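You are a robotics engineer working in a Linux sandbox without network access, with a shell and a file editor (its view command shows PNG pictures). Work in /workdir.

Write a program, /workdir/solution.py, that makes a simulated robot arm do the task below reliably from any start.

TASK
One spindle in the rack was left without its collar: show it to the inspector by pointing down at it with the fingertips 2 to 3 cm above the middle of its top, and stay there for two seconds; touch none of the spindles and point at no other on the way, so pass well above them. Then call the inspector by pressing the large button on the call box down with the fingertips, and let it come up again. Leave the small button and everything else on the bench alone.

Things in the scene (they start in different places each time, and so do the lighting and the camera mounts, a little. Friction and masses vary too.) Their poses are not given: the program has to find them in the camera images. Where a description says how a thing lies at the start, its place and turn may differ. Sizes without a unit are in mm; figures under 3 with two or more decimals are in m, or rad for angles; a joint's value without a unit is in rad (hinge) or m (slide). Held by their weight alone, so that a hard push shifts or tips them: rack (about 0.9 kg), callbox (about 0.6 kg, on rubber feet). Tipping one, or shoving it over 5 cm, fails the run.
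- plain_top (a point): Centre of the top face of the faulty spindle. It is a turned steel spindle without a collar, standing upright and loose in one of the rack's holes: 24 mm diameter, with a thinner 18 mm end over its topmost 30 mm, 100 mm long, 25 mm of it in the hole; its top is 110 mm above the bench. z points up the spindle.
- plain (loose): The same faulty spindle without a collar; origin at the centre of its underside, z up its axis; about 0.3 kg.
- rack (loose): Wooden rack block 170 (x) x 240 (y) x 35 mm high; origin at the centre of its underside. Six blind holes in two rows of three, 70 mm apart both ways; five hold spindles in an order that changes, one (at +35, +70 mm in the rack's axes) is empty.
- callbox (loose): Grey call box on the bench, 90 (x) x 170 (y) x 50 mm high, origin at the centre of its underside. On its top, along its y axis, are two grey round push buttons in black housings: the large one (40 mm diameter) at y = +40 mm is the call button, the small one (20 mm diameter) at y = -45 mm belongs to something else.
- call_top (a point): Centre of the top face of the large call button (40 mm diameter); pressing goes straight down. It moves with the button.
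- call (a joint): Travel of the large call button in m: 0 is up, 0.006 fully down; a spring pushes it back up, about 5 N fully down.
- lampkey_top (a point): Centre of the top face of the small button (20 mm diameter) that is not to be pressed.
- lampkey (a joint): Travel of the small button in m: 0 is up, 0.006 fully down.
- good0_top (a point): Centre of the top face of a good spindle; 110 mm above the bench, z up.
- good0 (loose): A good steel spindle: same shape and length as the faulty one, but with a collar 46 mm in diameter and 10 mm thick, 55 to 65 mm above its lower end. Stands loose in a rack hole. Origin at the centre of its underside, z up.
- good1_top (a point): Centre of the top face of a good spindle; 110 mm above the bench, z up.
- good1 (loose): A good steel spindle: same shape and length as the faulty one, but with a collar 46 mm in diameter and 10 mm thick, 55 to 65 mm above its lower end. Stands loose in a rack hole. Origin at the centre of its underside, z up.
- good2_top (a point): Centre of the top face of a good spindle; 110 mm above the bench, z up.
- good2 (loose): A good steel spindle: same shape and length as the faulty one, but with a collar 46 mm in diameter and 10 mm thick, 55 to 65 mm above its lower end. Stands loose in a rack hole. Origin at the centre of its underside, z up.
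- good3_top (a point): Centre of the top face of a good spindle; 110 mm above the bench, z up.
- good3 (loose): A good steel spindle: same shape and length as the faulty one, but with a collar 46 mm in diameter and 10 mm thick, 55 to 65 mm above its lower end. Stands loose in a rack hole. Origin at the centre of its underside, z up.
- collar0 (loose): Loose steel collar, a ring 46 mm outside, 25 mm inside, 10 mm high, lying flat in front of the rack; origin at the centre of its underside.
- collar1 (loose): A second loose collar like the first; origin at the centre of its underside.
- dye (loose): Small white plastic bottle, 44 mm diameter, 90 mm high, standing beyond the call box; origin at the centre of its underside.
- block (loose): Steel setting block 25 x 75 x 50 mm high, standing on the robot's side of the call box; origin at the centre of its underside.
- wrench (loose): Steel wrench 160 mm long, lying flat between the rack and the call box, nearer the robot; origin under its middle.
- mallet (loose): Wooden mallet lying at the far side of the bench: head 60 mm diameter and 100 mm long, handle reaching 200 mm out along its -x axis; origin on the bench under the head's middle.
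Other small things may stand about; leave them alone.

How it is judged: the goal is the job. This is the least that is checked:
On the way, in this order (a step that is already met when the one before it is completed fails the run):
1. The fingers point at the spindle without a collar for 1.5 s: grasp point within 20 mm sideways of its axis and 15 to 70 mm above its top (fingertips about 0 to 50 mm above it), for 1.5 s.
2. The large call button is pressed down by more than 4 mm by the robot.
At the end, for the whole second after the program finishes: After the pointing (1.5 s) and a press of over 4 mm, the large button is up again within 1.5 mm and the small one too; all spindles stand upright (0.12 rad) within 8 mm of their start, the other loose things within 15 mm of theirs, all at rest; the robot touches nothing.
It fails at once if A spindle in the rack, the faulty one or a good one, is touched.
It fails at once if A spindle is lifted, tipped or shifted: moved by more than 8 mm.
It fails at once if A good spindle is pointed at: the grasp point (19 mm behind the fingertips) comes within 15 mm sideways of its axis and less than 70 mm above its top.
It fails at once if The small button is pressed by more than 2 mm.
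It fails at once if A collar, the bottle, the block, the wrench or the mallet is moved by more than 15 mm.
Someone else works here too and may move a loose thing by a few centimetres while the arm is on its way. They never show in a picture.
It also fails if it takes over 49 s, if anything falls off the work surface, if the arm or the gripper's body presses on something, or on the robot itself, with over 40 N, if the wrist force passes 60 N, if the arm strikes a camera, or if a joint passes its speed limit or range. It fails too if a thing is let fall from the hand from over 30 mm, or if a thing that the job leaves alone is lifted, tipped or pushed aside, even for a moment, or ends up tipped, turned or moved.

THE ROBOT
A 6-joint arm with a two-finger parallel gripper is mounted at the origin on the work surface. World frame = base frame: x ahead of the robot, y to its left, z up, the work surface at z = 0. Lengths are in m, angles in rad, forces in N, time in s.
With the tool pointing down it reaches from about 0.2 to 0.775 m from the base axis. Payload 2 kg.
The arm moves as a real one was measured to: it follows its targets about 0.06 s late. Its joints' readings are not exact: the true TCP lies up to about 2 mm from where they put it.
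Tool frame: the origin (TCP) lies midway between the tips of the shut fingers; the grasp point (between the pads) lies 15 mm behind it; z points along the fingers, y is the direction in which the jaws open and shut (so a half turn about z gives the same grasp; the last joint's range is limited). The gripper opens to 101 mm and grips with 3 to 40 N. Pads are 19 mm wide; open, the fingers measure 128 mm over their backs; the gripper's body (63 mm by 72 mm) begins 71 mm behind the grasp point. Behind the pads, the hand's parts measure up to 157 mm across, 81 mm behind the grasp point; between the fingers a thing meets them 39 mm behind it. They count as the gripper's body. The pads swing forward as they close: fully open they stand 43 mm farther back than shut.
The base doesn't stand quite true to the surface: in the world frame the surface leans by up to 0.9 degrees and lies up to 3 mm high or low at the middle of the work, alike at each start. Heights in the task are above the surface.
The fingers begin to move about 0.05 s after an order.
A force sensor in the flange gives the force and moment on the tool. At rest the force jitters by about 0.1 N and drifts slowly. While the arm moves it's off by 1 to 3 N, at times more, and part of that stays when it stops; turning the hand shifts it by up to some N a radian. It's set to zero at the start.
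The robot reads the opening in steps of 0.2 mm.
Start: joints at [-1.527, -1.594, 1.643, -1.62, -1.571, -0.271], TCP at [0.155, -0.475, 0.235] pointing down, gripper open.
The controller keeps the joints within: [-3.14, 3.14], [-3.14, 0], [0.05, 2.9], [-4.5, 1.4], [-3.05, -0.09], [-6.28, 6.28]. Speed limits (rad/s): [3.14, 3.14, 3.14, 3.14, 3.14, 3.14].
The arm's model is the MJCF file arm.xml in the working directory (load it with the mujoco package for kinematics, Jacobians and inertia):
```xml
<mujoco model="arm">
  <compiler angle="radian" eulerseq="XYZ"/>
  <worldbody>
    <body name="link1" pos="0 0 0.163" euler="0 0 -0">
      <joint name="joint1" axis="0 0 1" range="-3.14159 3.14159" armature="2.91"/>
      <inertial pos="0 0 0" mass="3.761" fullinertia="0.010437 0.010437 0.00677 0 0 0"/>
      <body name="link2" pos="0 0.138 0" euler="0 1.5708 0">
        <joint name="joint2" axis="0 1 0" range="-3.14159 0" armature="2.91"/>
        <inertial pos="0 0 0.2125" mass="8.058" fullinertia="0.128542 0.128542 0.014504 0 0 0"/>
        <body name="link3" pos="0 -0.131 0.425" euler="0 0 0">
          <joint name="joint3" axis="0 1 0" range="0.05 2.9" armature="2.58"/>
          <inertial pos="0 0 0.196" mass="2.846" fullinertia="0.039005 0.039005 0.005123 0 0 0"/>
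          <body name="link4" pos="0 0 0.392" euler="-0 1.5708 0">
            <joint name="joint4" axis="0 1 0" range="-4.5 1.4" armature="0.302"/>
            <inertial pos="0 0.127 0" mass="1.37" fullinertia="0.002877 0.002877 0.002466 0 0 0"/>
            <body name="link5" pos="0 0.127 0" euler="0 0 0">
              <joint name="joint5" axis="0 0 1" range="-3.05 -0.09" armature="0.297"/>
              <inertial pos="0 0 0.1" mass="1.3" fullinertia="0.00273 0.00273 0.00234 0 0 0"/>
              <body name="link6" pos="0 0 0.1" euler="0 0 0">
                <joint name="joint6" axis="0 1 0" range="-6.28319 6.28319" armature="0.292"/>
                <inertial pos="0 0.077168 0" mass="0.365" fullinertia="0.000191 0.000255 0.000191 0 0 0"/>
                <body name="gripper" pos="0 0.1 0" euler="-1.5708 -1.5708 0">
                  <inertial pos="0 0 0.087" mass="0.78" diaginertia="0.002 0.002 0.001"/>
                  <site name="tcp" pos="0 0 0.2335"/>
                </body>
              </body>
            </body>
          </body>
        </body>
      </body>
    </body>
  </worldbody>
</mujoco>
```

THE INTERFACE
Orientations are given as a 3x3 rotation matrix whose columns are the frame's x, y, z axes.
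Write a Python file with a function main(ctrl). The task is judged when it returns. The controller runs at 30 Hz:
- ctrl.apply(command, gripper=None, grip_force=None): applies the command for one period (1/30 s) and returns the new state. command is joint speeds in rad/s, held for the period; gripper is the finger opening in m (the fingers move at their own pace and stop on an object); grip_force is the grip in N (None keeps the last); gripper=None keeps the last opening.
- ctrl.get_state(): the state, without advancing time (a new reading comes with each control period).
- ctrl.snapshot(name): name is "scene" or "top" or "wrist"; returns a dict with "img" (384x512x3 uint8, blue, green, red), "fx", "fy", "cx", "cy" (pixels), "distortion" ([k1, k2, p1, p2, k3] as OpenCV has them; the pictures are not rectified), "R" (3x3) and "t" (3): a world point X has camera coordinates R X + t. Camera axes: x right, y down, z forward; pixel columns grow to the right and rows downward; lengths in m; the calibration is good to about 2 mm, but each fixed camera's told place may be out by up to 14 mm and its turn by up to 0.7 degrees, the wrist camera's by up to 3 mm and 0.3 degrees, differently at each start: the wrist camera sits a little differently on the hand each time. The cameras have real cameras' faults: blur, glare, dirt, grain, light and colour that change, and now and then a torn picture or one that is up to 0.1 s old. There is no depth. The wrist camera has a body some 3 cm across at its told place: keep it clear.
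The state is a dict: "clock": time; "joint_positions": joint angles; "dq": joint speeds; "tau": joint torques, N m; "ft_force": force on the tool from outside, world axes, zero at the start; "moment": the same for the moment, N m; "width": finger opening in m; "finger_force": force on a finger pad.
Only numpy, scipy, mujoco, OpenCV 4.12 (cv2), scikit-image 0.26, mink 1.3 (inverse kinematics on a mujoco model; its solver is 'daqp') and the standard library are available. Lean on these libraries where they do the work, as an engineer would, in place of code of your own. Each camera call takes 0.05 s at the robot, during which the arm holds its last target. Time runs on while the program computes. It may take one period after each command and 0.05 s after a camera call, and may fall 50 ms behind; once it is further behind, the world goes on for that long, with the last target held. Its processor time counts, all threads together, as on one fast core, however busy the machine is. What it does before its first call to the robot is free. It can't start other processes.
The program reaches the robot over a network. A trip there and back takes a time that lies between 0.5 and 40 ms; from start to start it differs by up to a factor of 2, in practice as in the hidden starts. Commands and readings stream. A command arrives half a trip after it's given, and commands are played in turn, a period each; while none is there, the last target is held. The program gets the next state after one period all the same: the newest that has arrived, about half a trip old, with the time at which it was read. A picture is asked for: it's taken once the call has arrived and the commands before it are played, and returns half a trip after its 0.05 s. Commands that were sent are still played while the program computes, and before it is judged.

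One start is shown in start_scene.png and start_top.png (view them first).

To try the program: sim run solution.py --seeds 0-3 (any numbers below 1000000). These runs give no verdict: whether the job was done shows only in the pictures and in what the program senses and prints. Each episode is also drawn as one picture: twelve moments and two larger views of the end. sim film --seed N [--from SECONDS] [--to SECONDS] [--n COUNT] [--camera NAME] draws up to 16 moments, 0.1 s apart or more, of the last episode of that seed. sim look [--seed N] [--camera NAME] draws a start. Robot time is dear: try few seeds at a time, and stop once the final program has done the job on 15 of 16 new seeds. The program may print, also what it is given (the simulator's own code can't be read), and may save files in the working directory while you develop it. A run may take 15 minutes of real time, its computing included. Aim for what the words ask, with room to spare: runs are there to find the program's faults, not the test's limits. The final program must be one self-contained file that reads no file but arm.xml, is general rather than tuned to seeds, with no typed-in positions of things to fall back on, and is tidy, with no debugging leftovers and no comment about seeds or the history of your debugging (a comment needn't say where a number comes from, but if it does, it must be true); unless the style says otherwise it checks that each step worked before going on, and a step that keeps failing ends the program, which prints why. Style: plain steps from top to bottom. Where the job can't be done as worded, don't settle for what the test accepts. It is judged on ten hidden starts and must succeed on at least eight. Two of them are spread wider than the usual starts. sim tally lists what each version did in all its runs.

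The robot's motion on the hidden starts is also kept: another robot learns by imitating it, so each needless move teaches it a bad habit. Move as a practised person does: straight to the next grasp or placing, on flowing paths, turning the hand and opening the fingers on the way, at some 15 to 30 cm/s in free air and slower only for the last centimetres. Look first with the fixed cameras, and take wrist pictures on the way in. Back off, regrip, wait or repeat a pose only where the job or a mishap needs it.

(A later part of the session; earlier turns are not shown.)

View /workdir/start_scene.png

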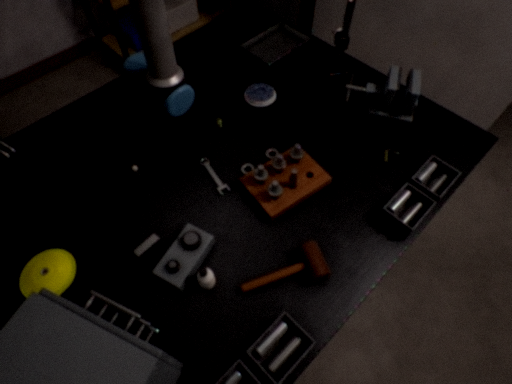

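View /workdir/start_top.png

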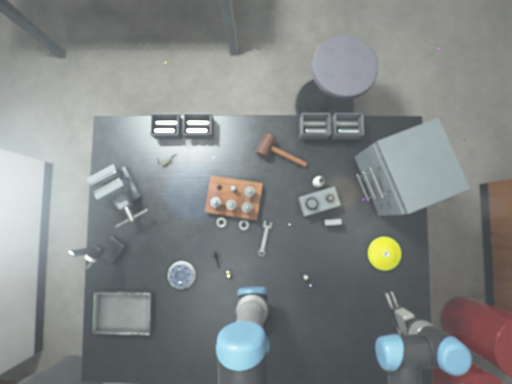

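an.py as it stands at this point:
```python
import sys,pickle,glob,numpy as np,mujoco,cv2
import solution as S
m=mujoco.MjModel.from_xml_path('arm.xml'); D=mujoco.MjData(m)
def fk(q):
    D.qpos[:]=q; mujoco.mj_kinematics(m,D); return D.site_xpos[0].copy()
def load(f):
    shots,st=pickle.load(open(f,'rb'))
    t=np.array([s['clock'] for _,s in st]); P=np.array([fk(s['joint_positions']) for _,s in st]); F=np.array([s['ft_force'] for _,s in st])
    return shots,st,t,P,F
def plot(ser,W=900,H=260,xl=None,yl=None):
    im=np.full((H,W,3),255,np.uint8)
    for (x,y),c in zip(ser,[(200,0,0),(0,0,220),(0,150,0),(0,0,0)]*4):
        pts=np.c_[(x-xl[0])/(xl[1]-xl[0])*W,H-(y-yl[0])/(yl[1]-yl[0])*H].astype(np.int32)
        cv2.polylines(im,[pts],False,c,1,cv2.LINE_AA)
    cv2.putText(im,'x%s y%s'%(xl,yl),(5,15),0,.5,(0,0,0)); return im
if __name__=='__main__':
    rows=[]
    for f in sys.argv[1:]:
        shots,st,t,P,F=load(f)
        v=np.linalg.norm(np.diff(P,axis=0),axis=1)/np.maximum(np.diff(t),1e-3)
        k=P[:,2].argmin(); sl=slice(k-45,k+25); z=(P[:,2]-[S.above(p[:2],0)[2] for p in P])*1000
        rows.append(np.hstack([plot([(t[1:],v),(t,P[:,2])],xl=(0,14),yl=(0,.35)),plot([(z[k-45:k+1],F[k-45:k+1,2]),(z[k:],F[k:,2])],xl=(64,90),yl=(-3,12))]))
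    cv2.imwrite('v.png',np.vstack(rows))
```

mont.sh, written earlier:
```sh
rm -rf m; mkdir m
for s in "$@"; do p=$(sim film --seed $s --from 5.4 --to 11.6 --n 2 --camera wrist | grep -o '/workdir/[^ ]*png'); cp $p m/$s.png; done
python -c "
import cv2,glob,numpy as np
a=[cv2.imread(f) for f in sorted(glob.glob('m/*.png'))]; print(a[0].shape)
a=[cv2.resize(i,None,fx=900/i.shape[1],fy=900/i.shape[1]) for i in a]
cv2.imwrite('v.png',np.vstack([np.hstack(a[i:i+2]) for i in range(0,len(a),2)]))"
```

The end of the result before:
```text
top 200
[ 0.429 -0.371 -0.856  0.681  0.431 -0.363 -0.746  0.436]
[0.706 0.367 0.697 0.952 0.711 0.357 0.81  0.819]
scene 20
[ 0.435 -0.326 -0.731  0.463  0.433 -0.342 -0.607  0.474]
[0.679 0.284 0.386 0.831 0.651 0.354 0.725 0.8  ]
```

```bash
cd /workdir; sim run solution.py --seeds 297 | grep -v drawn; sim run solution.py --seeds 500-507 | grep -v drawn
```

```text
seed 297: ran (13.1 s, 0.89 s of it while the program computed)
  peaks (forces smoothed over 0.04 s; joint_speed as a share of its limit): {'wrist_N': 8.64, 'joint_speed': 0.18}
  printed:
    rack at [ 0.581 -0.211  0.167], match 0.72; call box at [ 0.566  0.237 -0.001], match 0.75
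    plain spindle at [ 0.562 -0.285], match 0.87
    pointed for 2.2 s, 0.2 mm off by the wrist camera
    call button at [0.572 0.276], match 0.83
    pressed 6.1 mm with 8.2 N; spring 3.6 N on the way down, 1.6 N on the way up
    done
1 run
seed 500: ran (12.95 s, 0.84 s of it while the program computed)
  peaks (forces smoothed over 0.04 s; joint_speed as a share of its limit): {'wrist_N': 10.0, 'joint_speed': 0.19}
  printed:
    rack at [ 0.611 -0.272  0.114], match 0.93; call box at [0.606 0.142 0.291], match 0.75
    plain spindle at [ 0.637 -0.264], match 0.82
    pointed for 2.2 s, 0.5 mm off by the wrist camera
    call button at [0.586 0.182], match 0.75
    pressed 6.2 mm with 9.2 N; spring 3.7 N on the way down, 1.7 N on the way up
    done
seed 501: ran (12.58 s, 0.88 s of it while the program computed)
  peaks (forces smoothed over 0.04 s; joint_speed as a share of its limit): {'wrist_N': 8.82, 'joint_speed': 0.23}
  printed:
    rack at [ 0.617  0.178 -0.044], match 0.93; call box at [ 0.608 -0.096  0.65 ], match 0.73
    plain spindle at [0.598 0.105], match 0.89
    pointed for 2.2 s, 0.8 mm off by the wrist camera
    call button at [ 0.602 -0.069], match 0.87
    pressed 6.2 mm with 8.5 N; spring 3.5 N on the way down, 1.6 N on the way up
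    done
seed 502: ran (13.33 s, 0.92 s of it while the program computed)
  peaks (forces smoothed over 0.04 s; joint_speed as a share of its limit): {'wrist_N': 9.5, 'joint_speed': 0.2}
  printed:
    rack at [ 0.619 -0.206  0.004], match 0.94; call box at [0.62  0.226 0.762], match 0.76
    plain spindle at [ 0.646 -0.283], match 0.85
    pointed for 2.2 s, 0.7 mm off by the wrist camera
    call button at [0.586 0.253], match 0.91
    pressed 6.1 mm with 8.9 N; spring 3.4 N on the way down, 1.8 N on the way up
    done
seed 503: ran (12.82 s, 0.88 s of it while the program computed)
  peaks (forces smoothed over 0.04 s; joint_speed as a share of its limit): {'wrist_N': 11.64, 'joint_speed': 0.22}
  printed:
    rack at [ 0.512 -0.324 -0.411], match 0.94; call box at [ 0.472  0.249 -0.075], match 0.76
    plain spindle at [ 0.463 -0.377], match 0.87
    pointed for 2.2 s, 0.8 mm off by the wrist camera
    call button at [0.487 0.289], match 0.74
    pressed 6.2 mm with 10.5 N; spring 3.2 N on the way down, 1.8 N on the way up
    done
seed 504: ran (12.54 s, 0.83 s of it while the program computed)
  peaks (forces smoothed over 0.04 s; joint_speed as a share of its limit): {'wrist_N': 10.9, 'joint_speed': 0.18}
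  printed:
    rack at [ 0.545 -0.256  0.035], match 0.90; call box at [0.476 0.106 0.372], match 0.69
    plain spindle at [ 0.573 -0.254], match 0.86
    pointed for 2.2 s, 0.5 mm off by the wrist camera
    call button at [0.456 0.141], match 0.83
    pressed 6.2 mm with 10.2 N; spring 3.7 N on the way down, 2.2 N on the way up
    done
seed 505: ran (13.33 s, 0.96 s of it while the program computed)
  peaks (forces smoothed over 0.04 s; joint_speed as a share of its limit): {'wrist_N': 8.75, 'joint_speed': 0.19}
  printed:
    rack at [ 0.485 -0.194  0.69 ], match 0.89; call box at [ 0.503  0.334 -0.104], match 0.75
    plain spindle at [ 0.503 -0.187], match 0.86
    pointed for 2.2 s, 0.8 mm off by the wrist camera
    call button at [0.502 0.356], match 0.85
    pressed 6.0 mm with 8.5 N; spring 4.2 N on the way down, 2.2 N on the way up
    done
seed 506: ran (15.68 s, 1.41 s of it while the program computed)
  peaks (forces smoothed over 0.04 s; joint_speed as a share of its limit): {'wrist_N': 8.12, 'joint_speed': 0.25}
  printed:
    rack at [ 0.456  0.202 -0.046], match 0.81; call box at [ 0.472 -0.263 -0.554], match 0.61
    plain spindle at [0.49  0.128], match 0.63
    pointed for 2.2 s, 1.9 mm off by the wrist camera
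    the wrist camera does not show the call box; drawing back
    call button at [ 0.498 -0.241], match 0.74
    pressed 6.1 mm with 8.4 N; spring 4.0 N on the way down, 1.8 N on the way up
    done
seed 507: ran (13.86 s, 0.88 s of it while the program computed)
  peaks (forces smoothed over 0.04 s; joint_speed as a share of its limit): {'wrist_N': 8.57, 'joint_speed': 0.29}
  printed:
    rack at [0.484 0.178 0.074], match 0.90; call box at [ 0.481 -0.272 -0.412], match 0.76
    plain spindle at [0.448 0.229], match 0.89
    pointed for 2.2 s, 0.7 mm off by the wrist camera
    call button at [ 0.499 -0.252], match 0.89
    pressed 6.1 mm with 8.0 N; spring 3.7 N on the way down, 2.0 N on the way up
    done
8 run
```

```bash
cd /workdir; cp pics/$(ls -t pics | grep _506.png | head -1) f506.png; rm -f data/r*; cat solution.py tail.txt > dev.py; sim run dev.py --seeds 506 | grep -v drawn; python - <<'E'
from an import *
shots,st,t,P,F=load(glob.glob('data/r*')[0]); print([(n,k) for n,k,c in shots])
ims=[c['img'] for n,k,c in shots]; ims=[ims[0],ims[2]]+ims[-4:]
cv2.imwrite('v.png',np.vstack([np.hstack(ims[:3]),np.hstack(ims[3:])]))
E
```

View /workdir/v.png

```text
seed 506: ran (15.68 s, 1.41 s of it while the program computed)
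  peaks (forces smoothed over 0.04 s; joint_speed as a share of its limit): {'wrist_N': 8.12, 'joint_speed': 0.25}
  printed:
    rack at [ 0.456  0.202 -0.046], match 0.81; call box at [ 0.472 -0.263 -0.554], match 0.61
    plain spindle at [0.49  0.128], match 0.63
    pointed for 2.2 s, 1.9 mm off by the wrist camera
    the wrist camera does not show the call box; drawing back
    call button at [ 0.498 -0.241], match 0.74
    pressed 6.1 mm with 8.4 N; spring 4.0 N on the way down, 1.8 N on the way up
    done
    data/r1799223778_20043.pkl
1 run
[('top', 0), ('top', 0), ('scene', 0), ('wrist', 88), ('wrist', 115), ('wrist', 115), ('wrist', 115), ('wrist', 161), ('wrist', 161), ('wrist', 161), ('wrist', 229), ('wrist', 229), ('wrist', 229), ('wrist', 259)]
```

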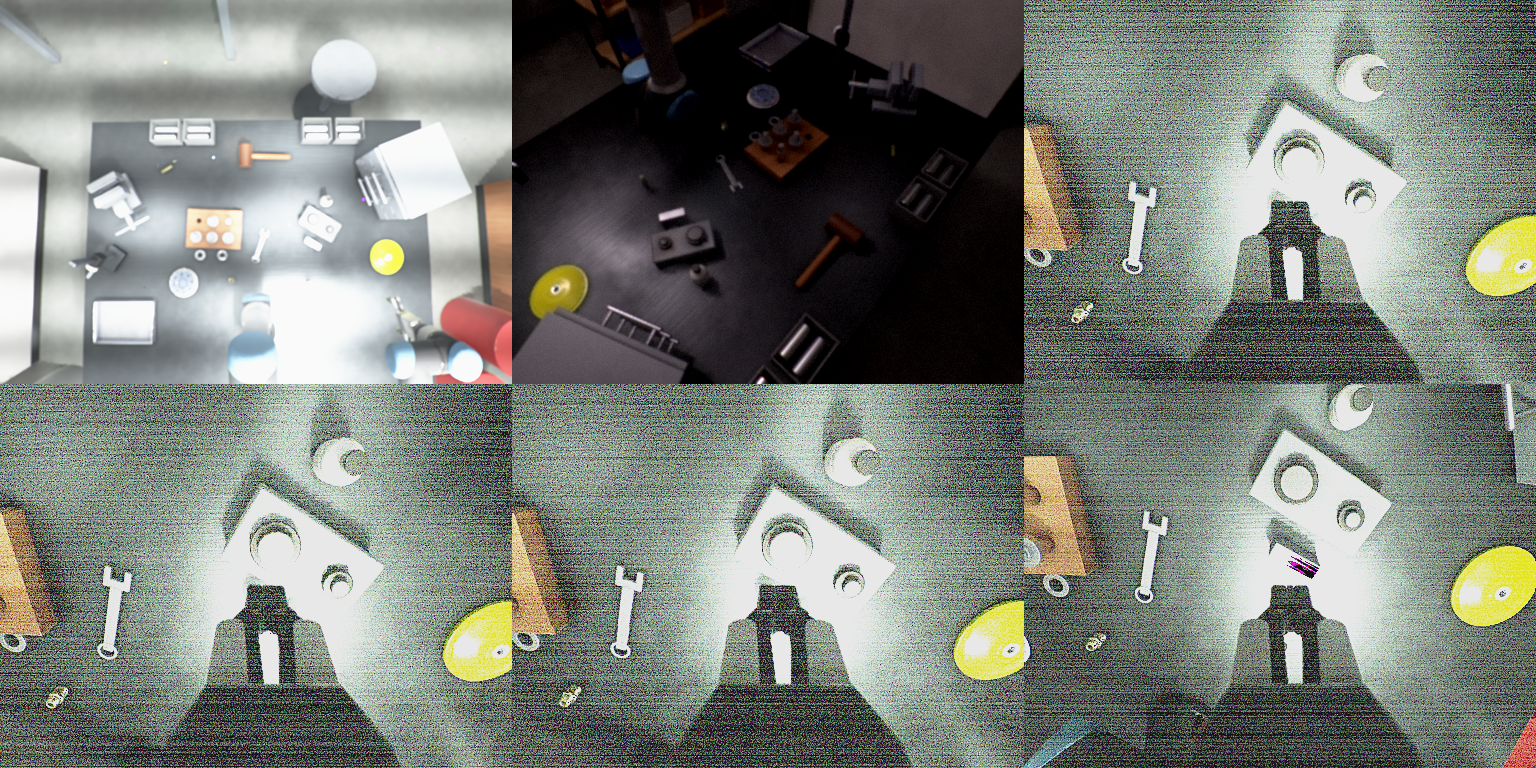

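```bash
cd /workdir; sim run solution.py --seeds 508-515 | grep -v drawn; bash mont.sh $(seq 500 507); cp v.png v0.png; bash mont.sh $(seq 508 515); sim tally | tail -3
```

View /workdir/v0.png

View /workdir/v.png

```text
seed 508: ran (12.81 s, 0.87 s of it while the program computed)
  peaks (forces smoothed over 0.04 s; joint_speed as a share of its limit): {'wrist_N': 9.93, 'joint_speed': 0.19}
  printed:
    rack at [ 0.529 -0.221 -0.433], match 0.91; call box at [ 0.542  0.261 -0.314], match 0.77
    plain spindle at [ 0.482 -0.281], match 0.92
    pointed for 2.2 s, 0.7 mm off by the wrist camera
    call button at [0.573 0.288], match 0.89
    pressed 6.1 mm with 9.2 N; spring 3.2 N on the way down, 1.2 N on the way up
    done
seed 509: ran (13.0 s, 0.79 s of it while the program computed)
  peaks (forces smoothed over 0.04 s; joint_speed as a share of its limit): {'wrist_N': 9.28, 'joint_speed': 0.2}
  printed:
    rack at [ 0.485 -0.224 -0.121], match 0.94; call box at [ 0.437  0.318 -0.112], match 0.76
    plain spindle at [ 0.463 -0.225], match 0.92
    pointed for 2.2 s, 0.4 mm off by the wrist camera
    call button at [0.452 0.356], match 0.88
    pressed 6.0 mm with 8.7 N; spring 4.2 N on the way down, 2.2 N on the way up
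    done
seed 510: ran (14.79 s, 0.82 s of it while the program computed)
  peaks (forces smoothed over 0.04 s; joint_speed as a share of its limit): {'wrist_N': 8.38, 'joint_speed': 0.28}
  printed:
    rack at [0.57  0.311 0.198], match 0.86; call box at [ 0.56  -0.249  0.564], match 0.67
    plain spindle at [0.541 0.354], match 0.88
    pointed for 2.2 s, 0.6 mm off by the wrist camera
    call button at [ 0.554 -0.231], match 0.92
    pressed 6.1 mm with 8.1 N; spring 3.3 N on the way down, 2.3 N on the way up
    done
seed 511: ran (13.88 s, 0.81 s of it while the program computed)
  peaks (forces smoothed over 0.04 s; joint_speed as a share of its limit): {'wrist_N': 10.11, 'joint_speed': 0.24}
  printed:
    rack at [0.557 0.288 0.04 ], match 0.93; call box at [ 0.481 -0.235 -0.415], match 0.69
    plain spindle at [0.591 0.233], match 0.85
    pointed for 2.2 s, 0.4 mm off by the wrist camera
    call button at [ 0.49  -0.188], match 0.86
    pressed 6.2 mm with 9.6 N; spring 3.5 N on the way down, 1.8 N on the way up
    done
seed 512: ran (13.49 s, 0.88 s of it while the program computed)
  peaks (forces smoothed over 0.04 s; joint_speed as a share of its limit): {'wrist_N': 8.54, 'joint_speed': 0.22}
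  printed:
    rack at [ 0.592  0.134 -0.682], match 0.86; call box at [ 0.614 -0.271  0.202], match 0.79
    plain spindle at [0.619 0.119], match 0.85
    pointed for 2.2 s, 0.9 mm off by the wrist camera
    call button at [ 0.609 -0.227], match 0.90
    pressed 6.1 mm with 8.4 N; spring 3.9 N on the way down, 1.7 N on the way up
    done
seed 513: ran (13.4 s, 0.89 s of it while the program computed)
  peaks (forces smoothed over 0.04 s; joint_speed as a share of its limit): {'wrist_N': 9.38, 'joint_speed': 0.2}
  printed:
    rack at [ 0.628 -0.187 -0.141], match 0.95; call box at [ 0.662  0.241 -0.182], match 0.60
    plain spindle at [ 0.644 -0.267], match 0.82
    pointed for 2.2 s, 0.7 mm off by the wrist camera
    call button at [0.657 0.273], match 0.82
    pressed 6.1 mm with 8.6 N; spring 3.4 N on the way down, 1.9 N on the way up
    done
seed 514: ran (14.06 s, 0.82 s of it while the program computed)
  peaks (forces smoothed over 0.04 s; joint_speed as a share of its limit): {'wrist_N': 9.15, 'joint_speed': 0.23}
  printed:
    rack at [ 0.669  0.209 -0.297], match 0.94; call box at [ 0.675 -0.225 -0.686], match 0.76
    plain spindle at [0.628 0.23 ], match 0.92
    pointed for 2.2 s, 0.9 mm off by the wrist camera
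    call button at [ 0.695 -0.186], match 0.81
    pressed 6.1 mm with 8.6 N; spring 4.0 N on the way down, 1.6 N on the way up
    done
seed 515: ran (13.01 s, 0.93 s of it while the program computed)
  peaks (forces smoothed over 0.04 s; joint_speed as a share of its limit): {'wrist_N': 9.79, 'joint_speed': 0.19}
  printed:
    rack at [ 0.538 -0.179  0.125], match 0.92; call box at [0.534 0.236 0.011], match 0.72
    plain spindle at [ 0.556 -0.163], match 0.87
    pointed for 2.2 s, 0.3 mm off by the wrist camera
    call button at [0.519 0.288], match 0.86
    pressed 6.1 mm with 9.4 N; spring 3.9 N on the way down, 1.7 N on the way up
    done
8 run
(450, 1200, 3)
(450, 1200, 3)
version 6, solution.py: 16 runs, on seeds 100-115; peak wrist force 10 N, highest fall 0 mm, largest shift of a thing to be left alone 0 mm
version 7, solution.py as it stands: 17 runs, on seeds 297,500-515; peak wrist force 12 N, highest fall 0 mm, largest shift of a thing to be left alone 0 mm
version 8, dev.py: 1 runs, on seeds 506; peak wrist force 8 N, highest fall 0 mm, largest shift of a thing to be left alone 0 mm
```

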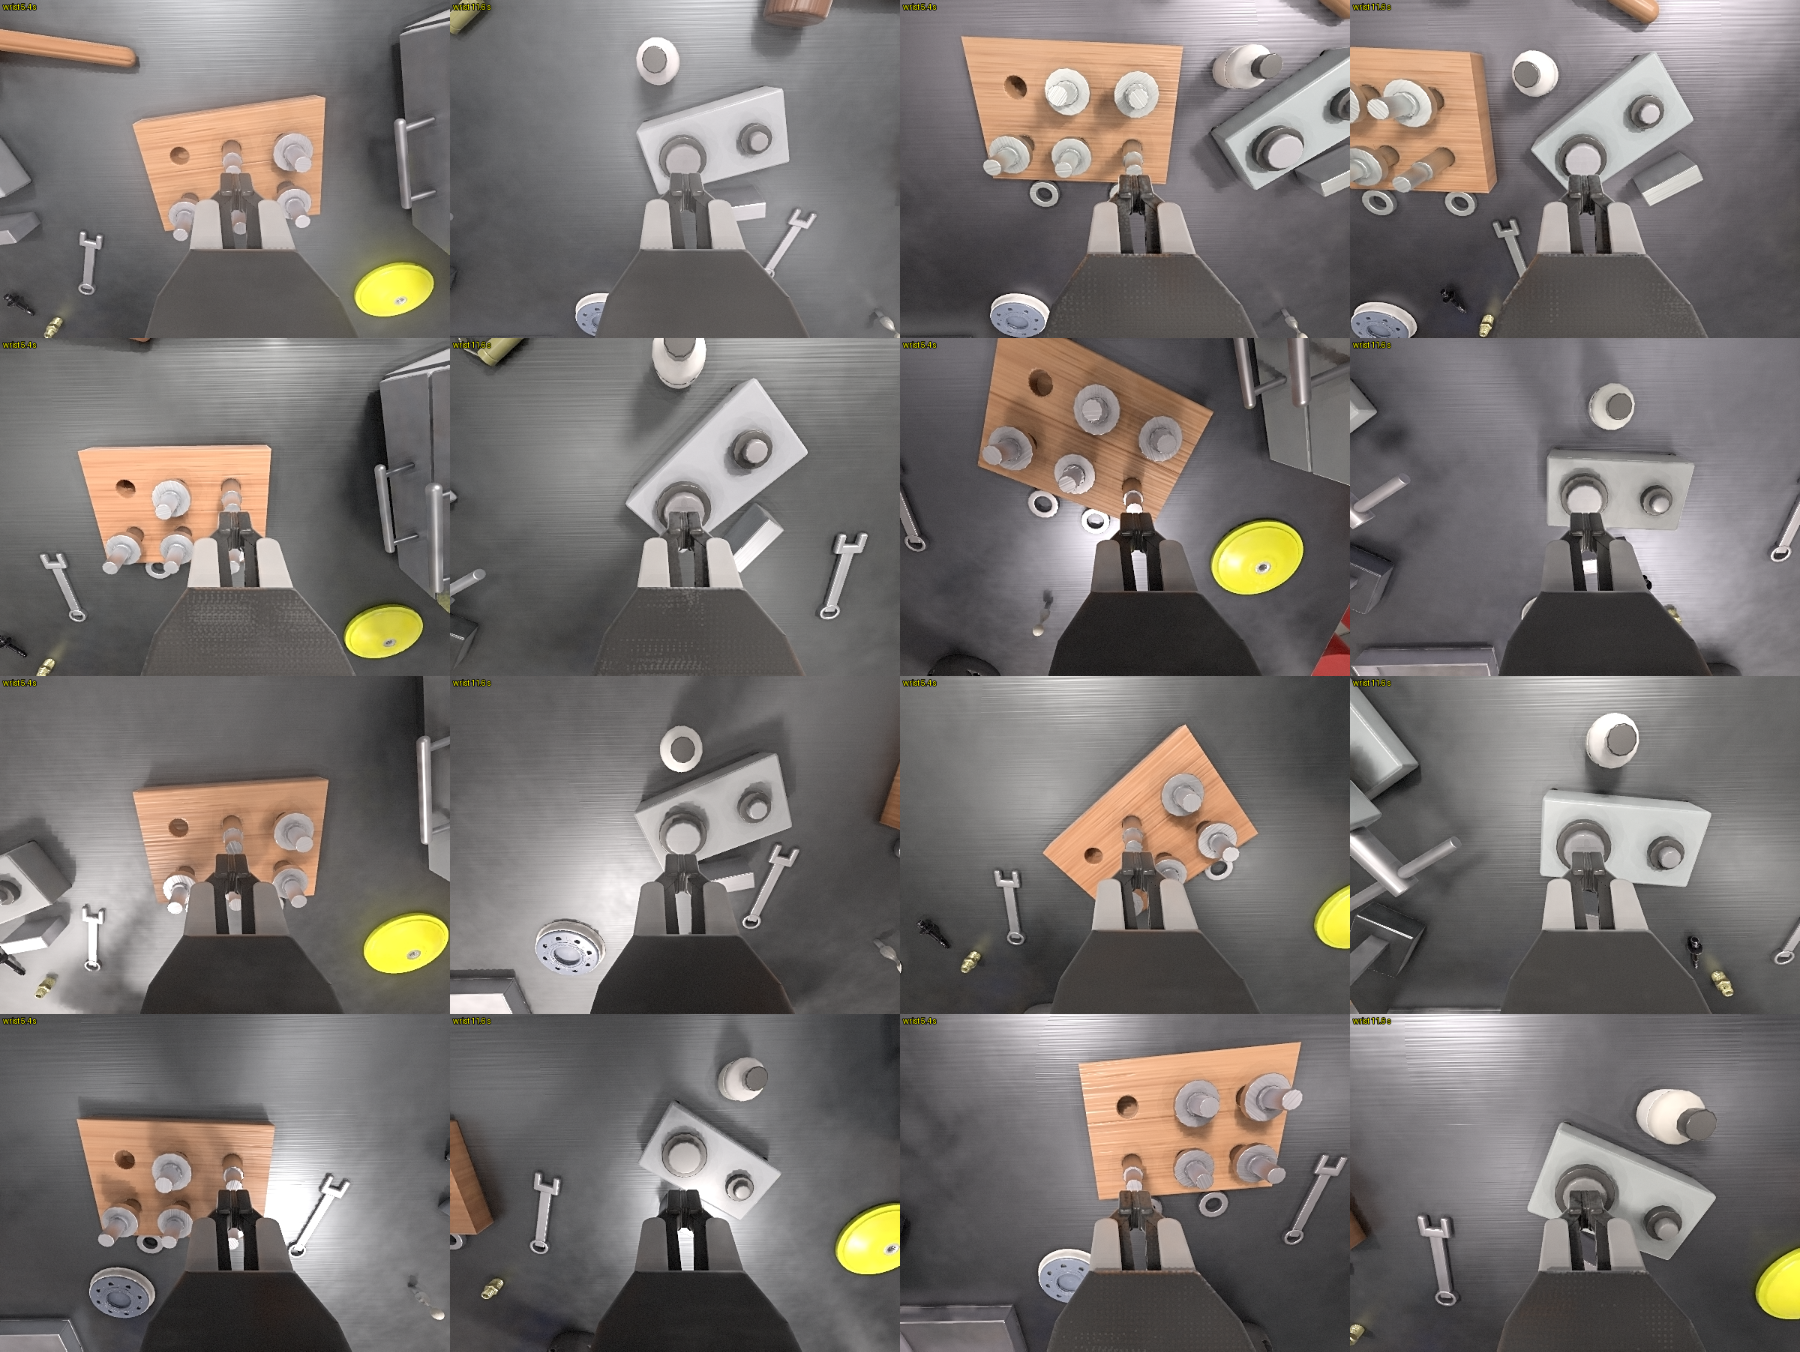

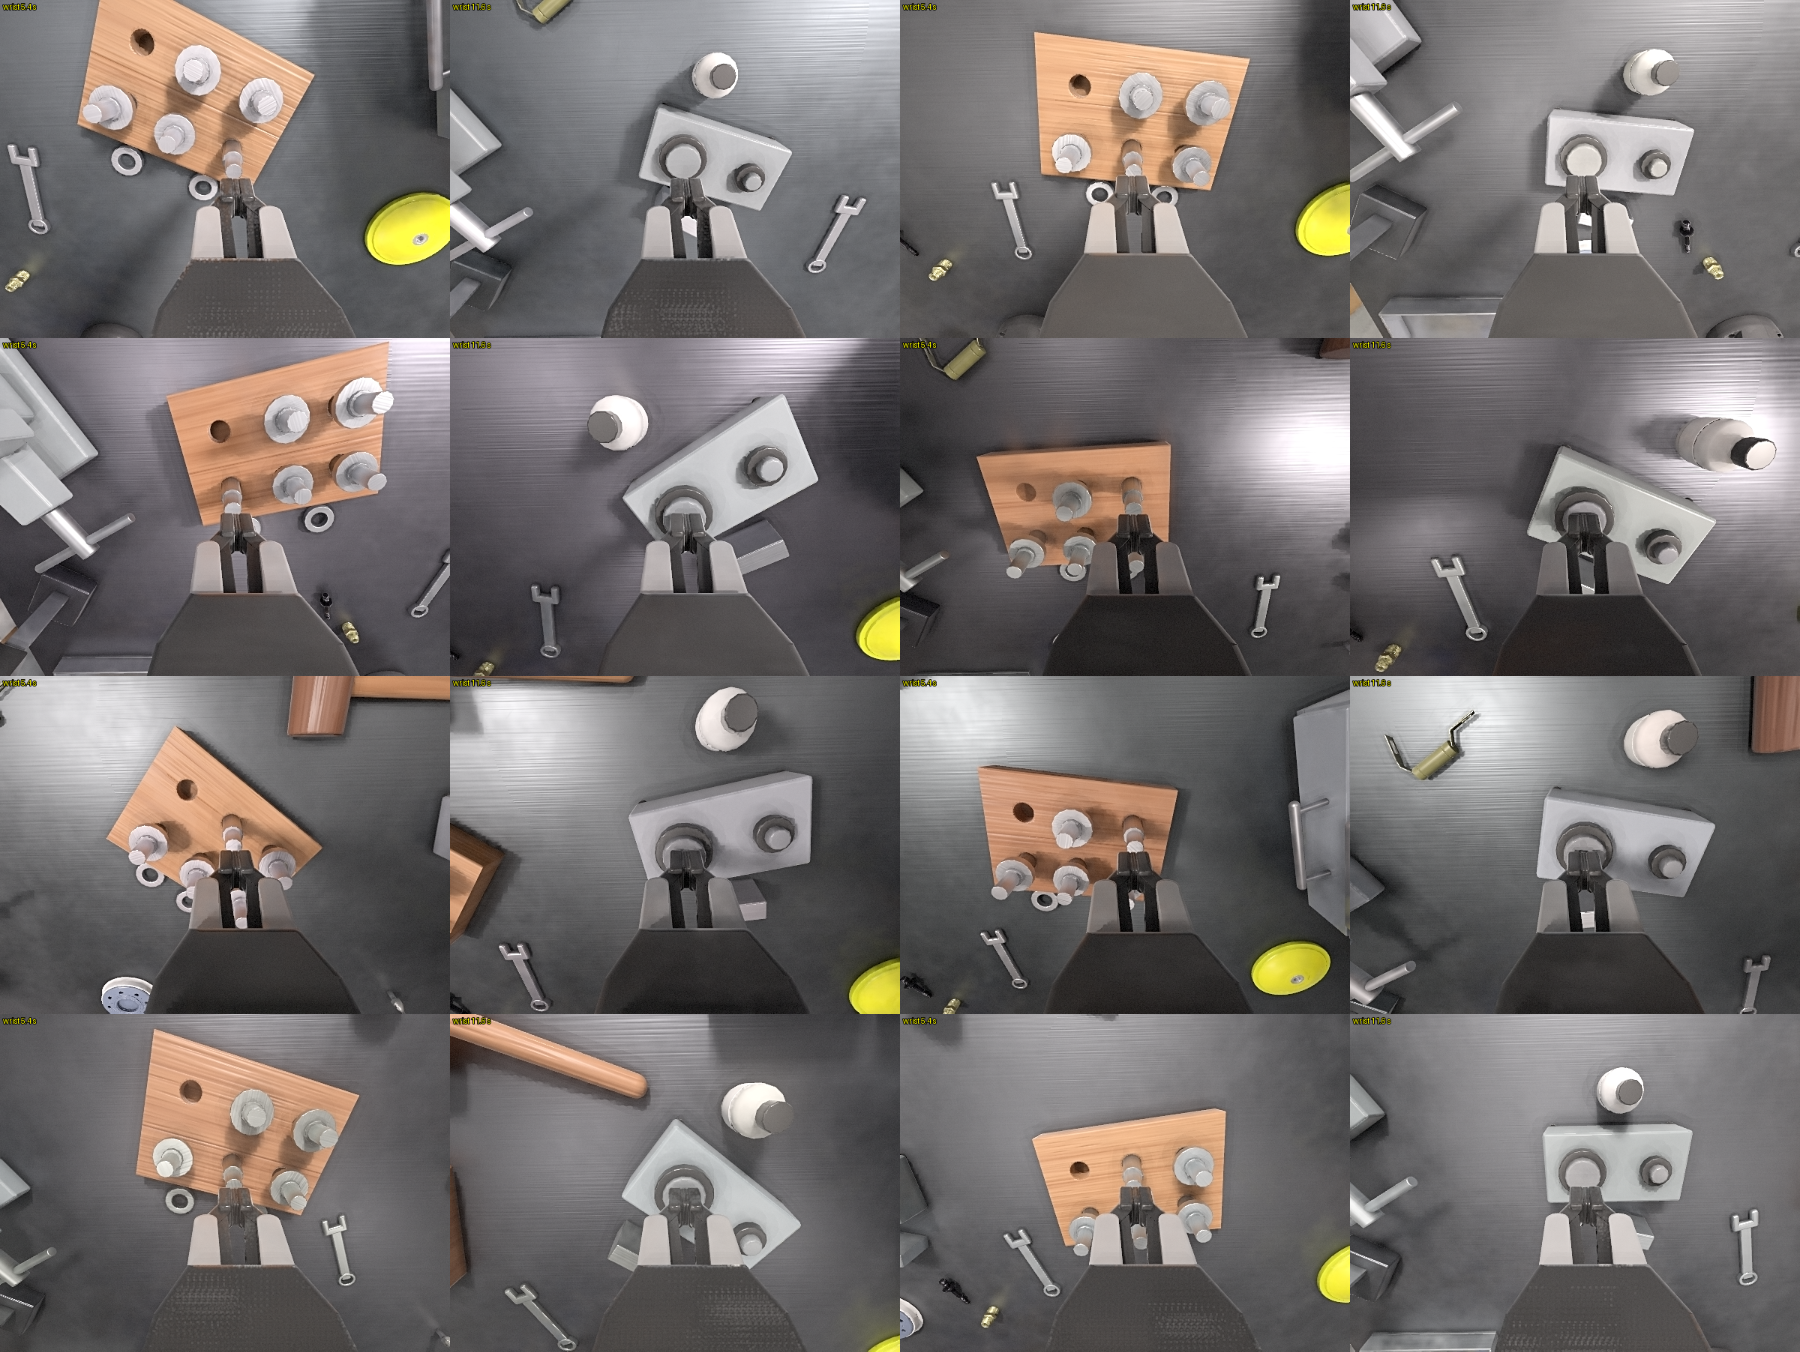

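```bash
cd /workdir; mkdir -p dev; mv an.py an2.py cal.py dev.py dev1.py dev2.py devlib.py fitg.py grab.py ov.py sv.py ttop.py vis.py tail.txt mont.sh v*.png f506.png m old data looks dev/; rm -rf __pycache__; ls; grep -n -i -E "seed|pickle|open\(" solution.py; sim tally | grep stands
```

```text
arm.xml
dev
pics
solution.py
start_scene.png
start_top.png
version 7, solution.py as it stands: 17 runs, on seeds 297,500-515; peak wrist force 12 N, highest fall 0 mm, largest shift of a thing to be left alone 0 mm
```

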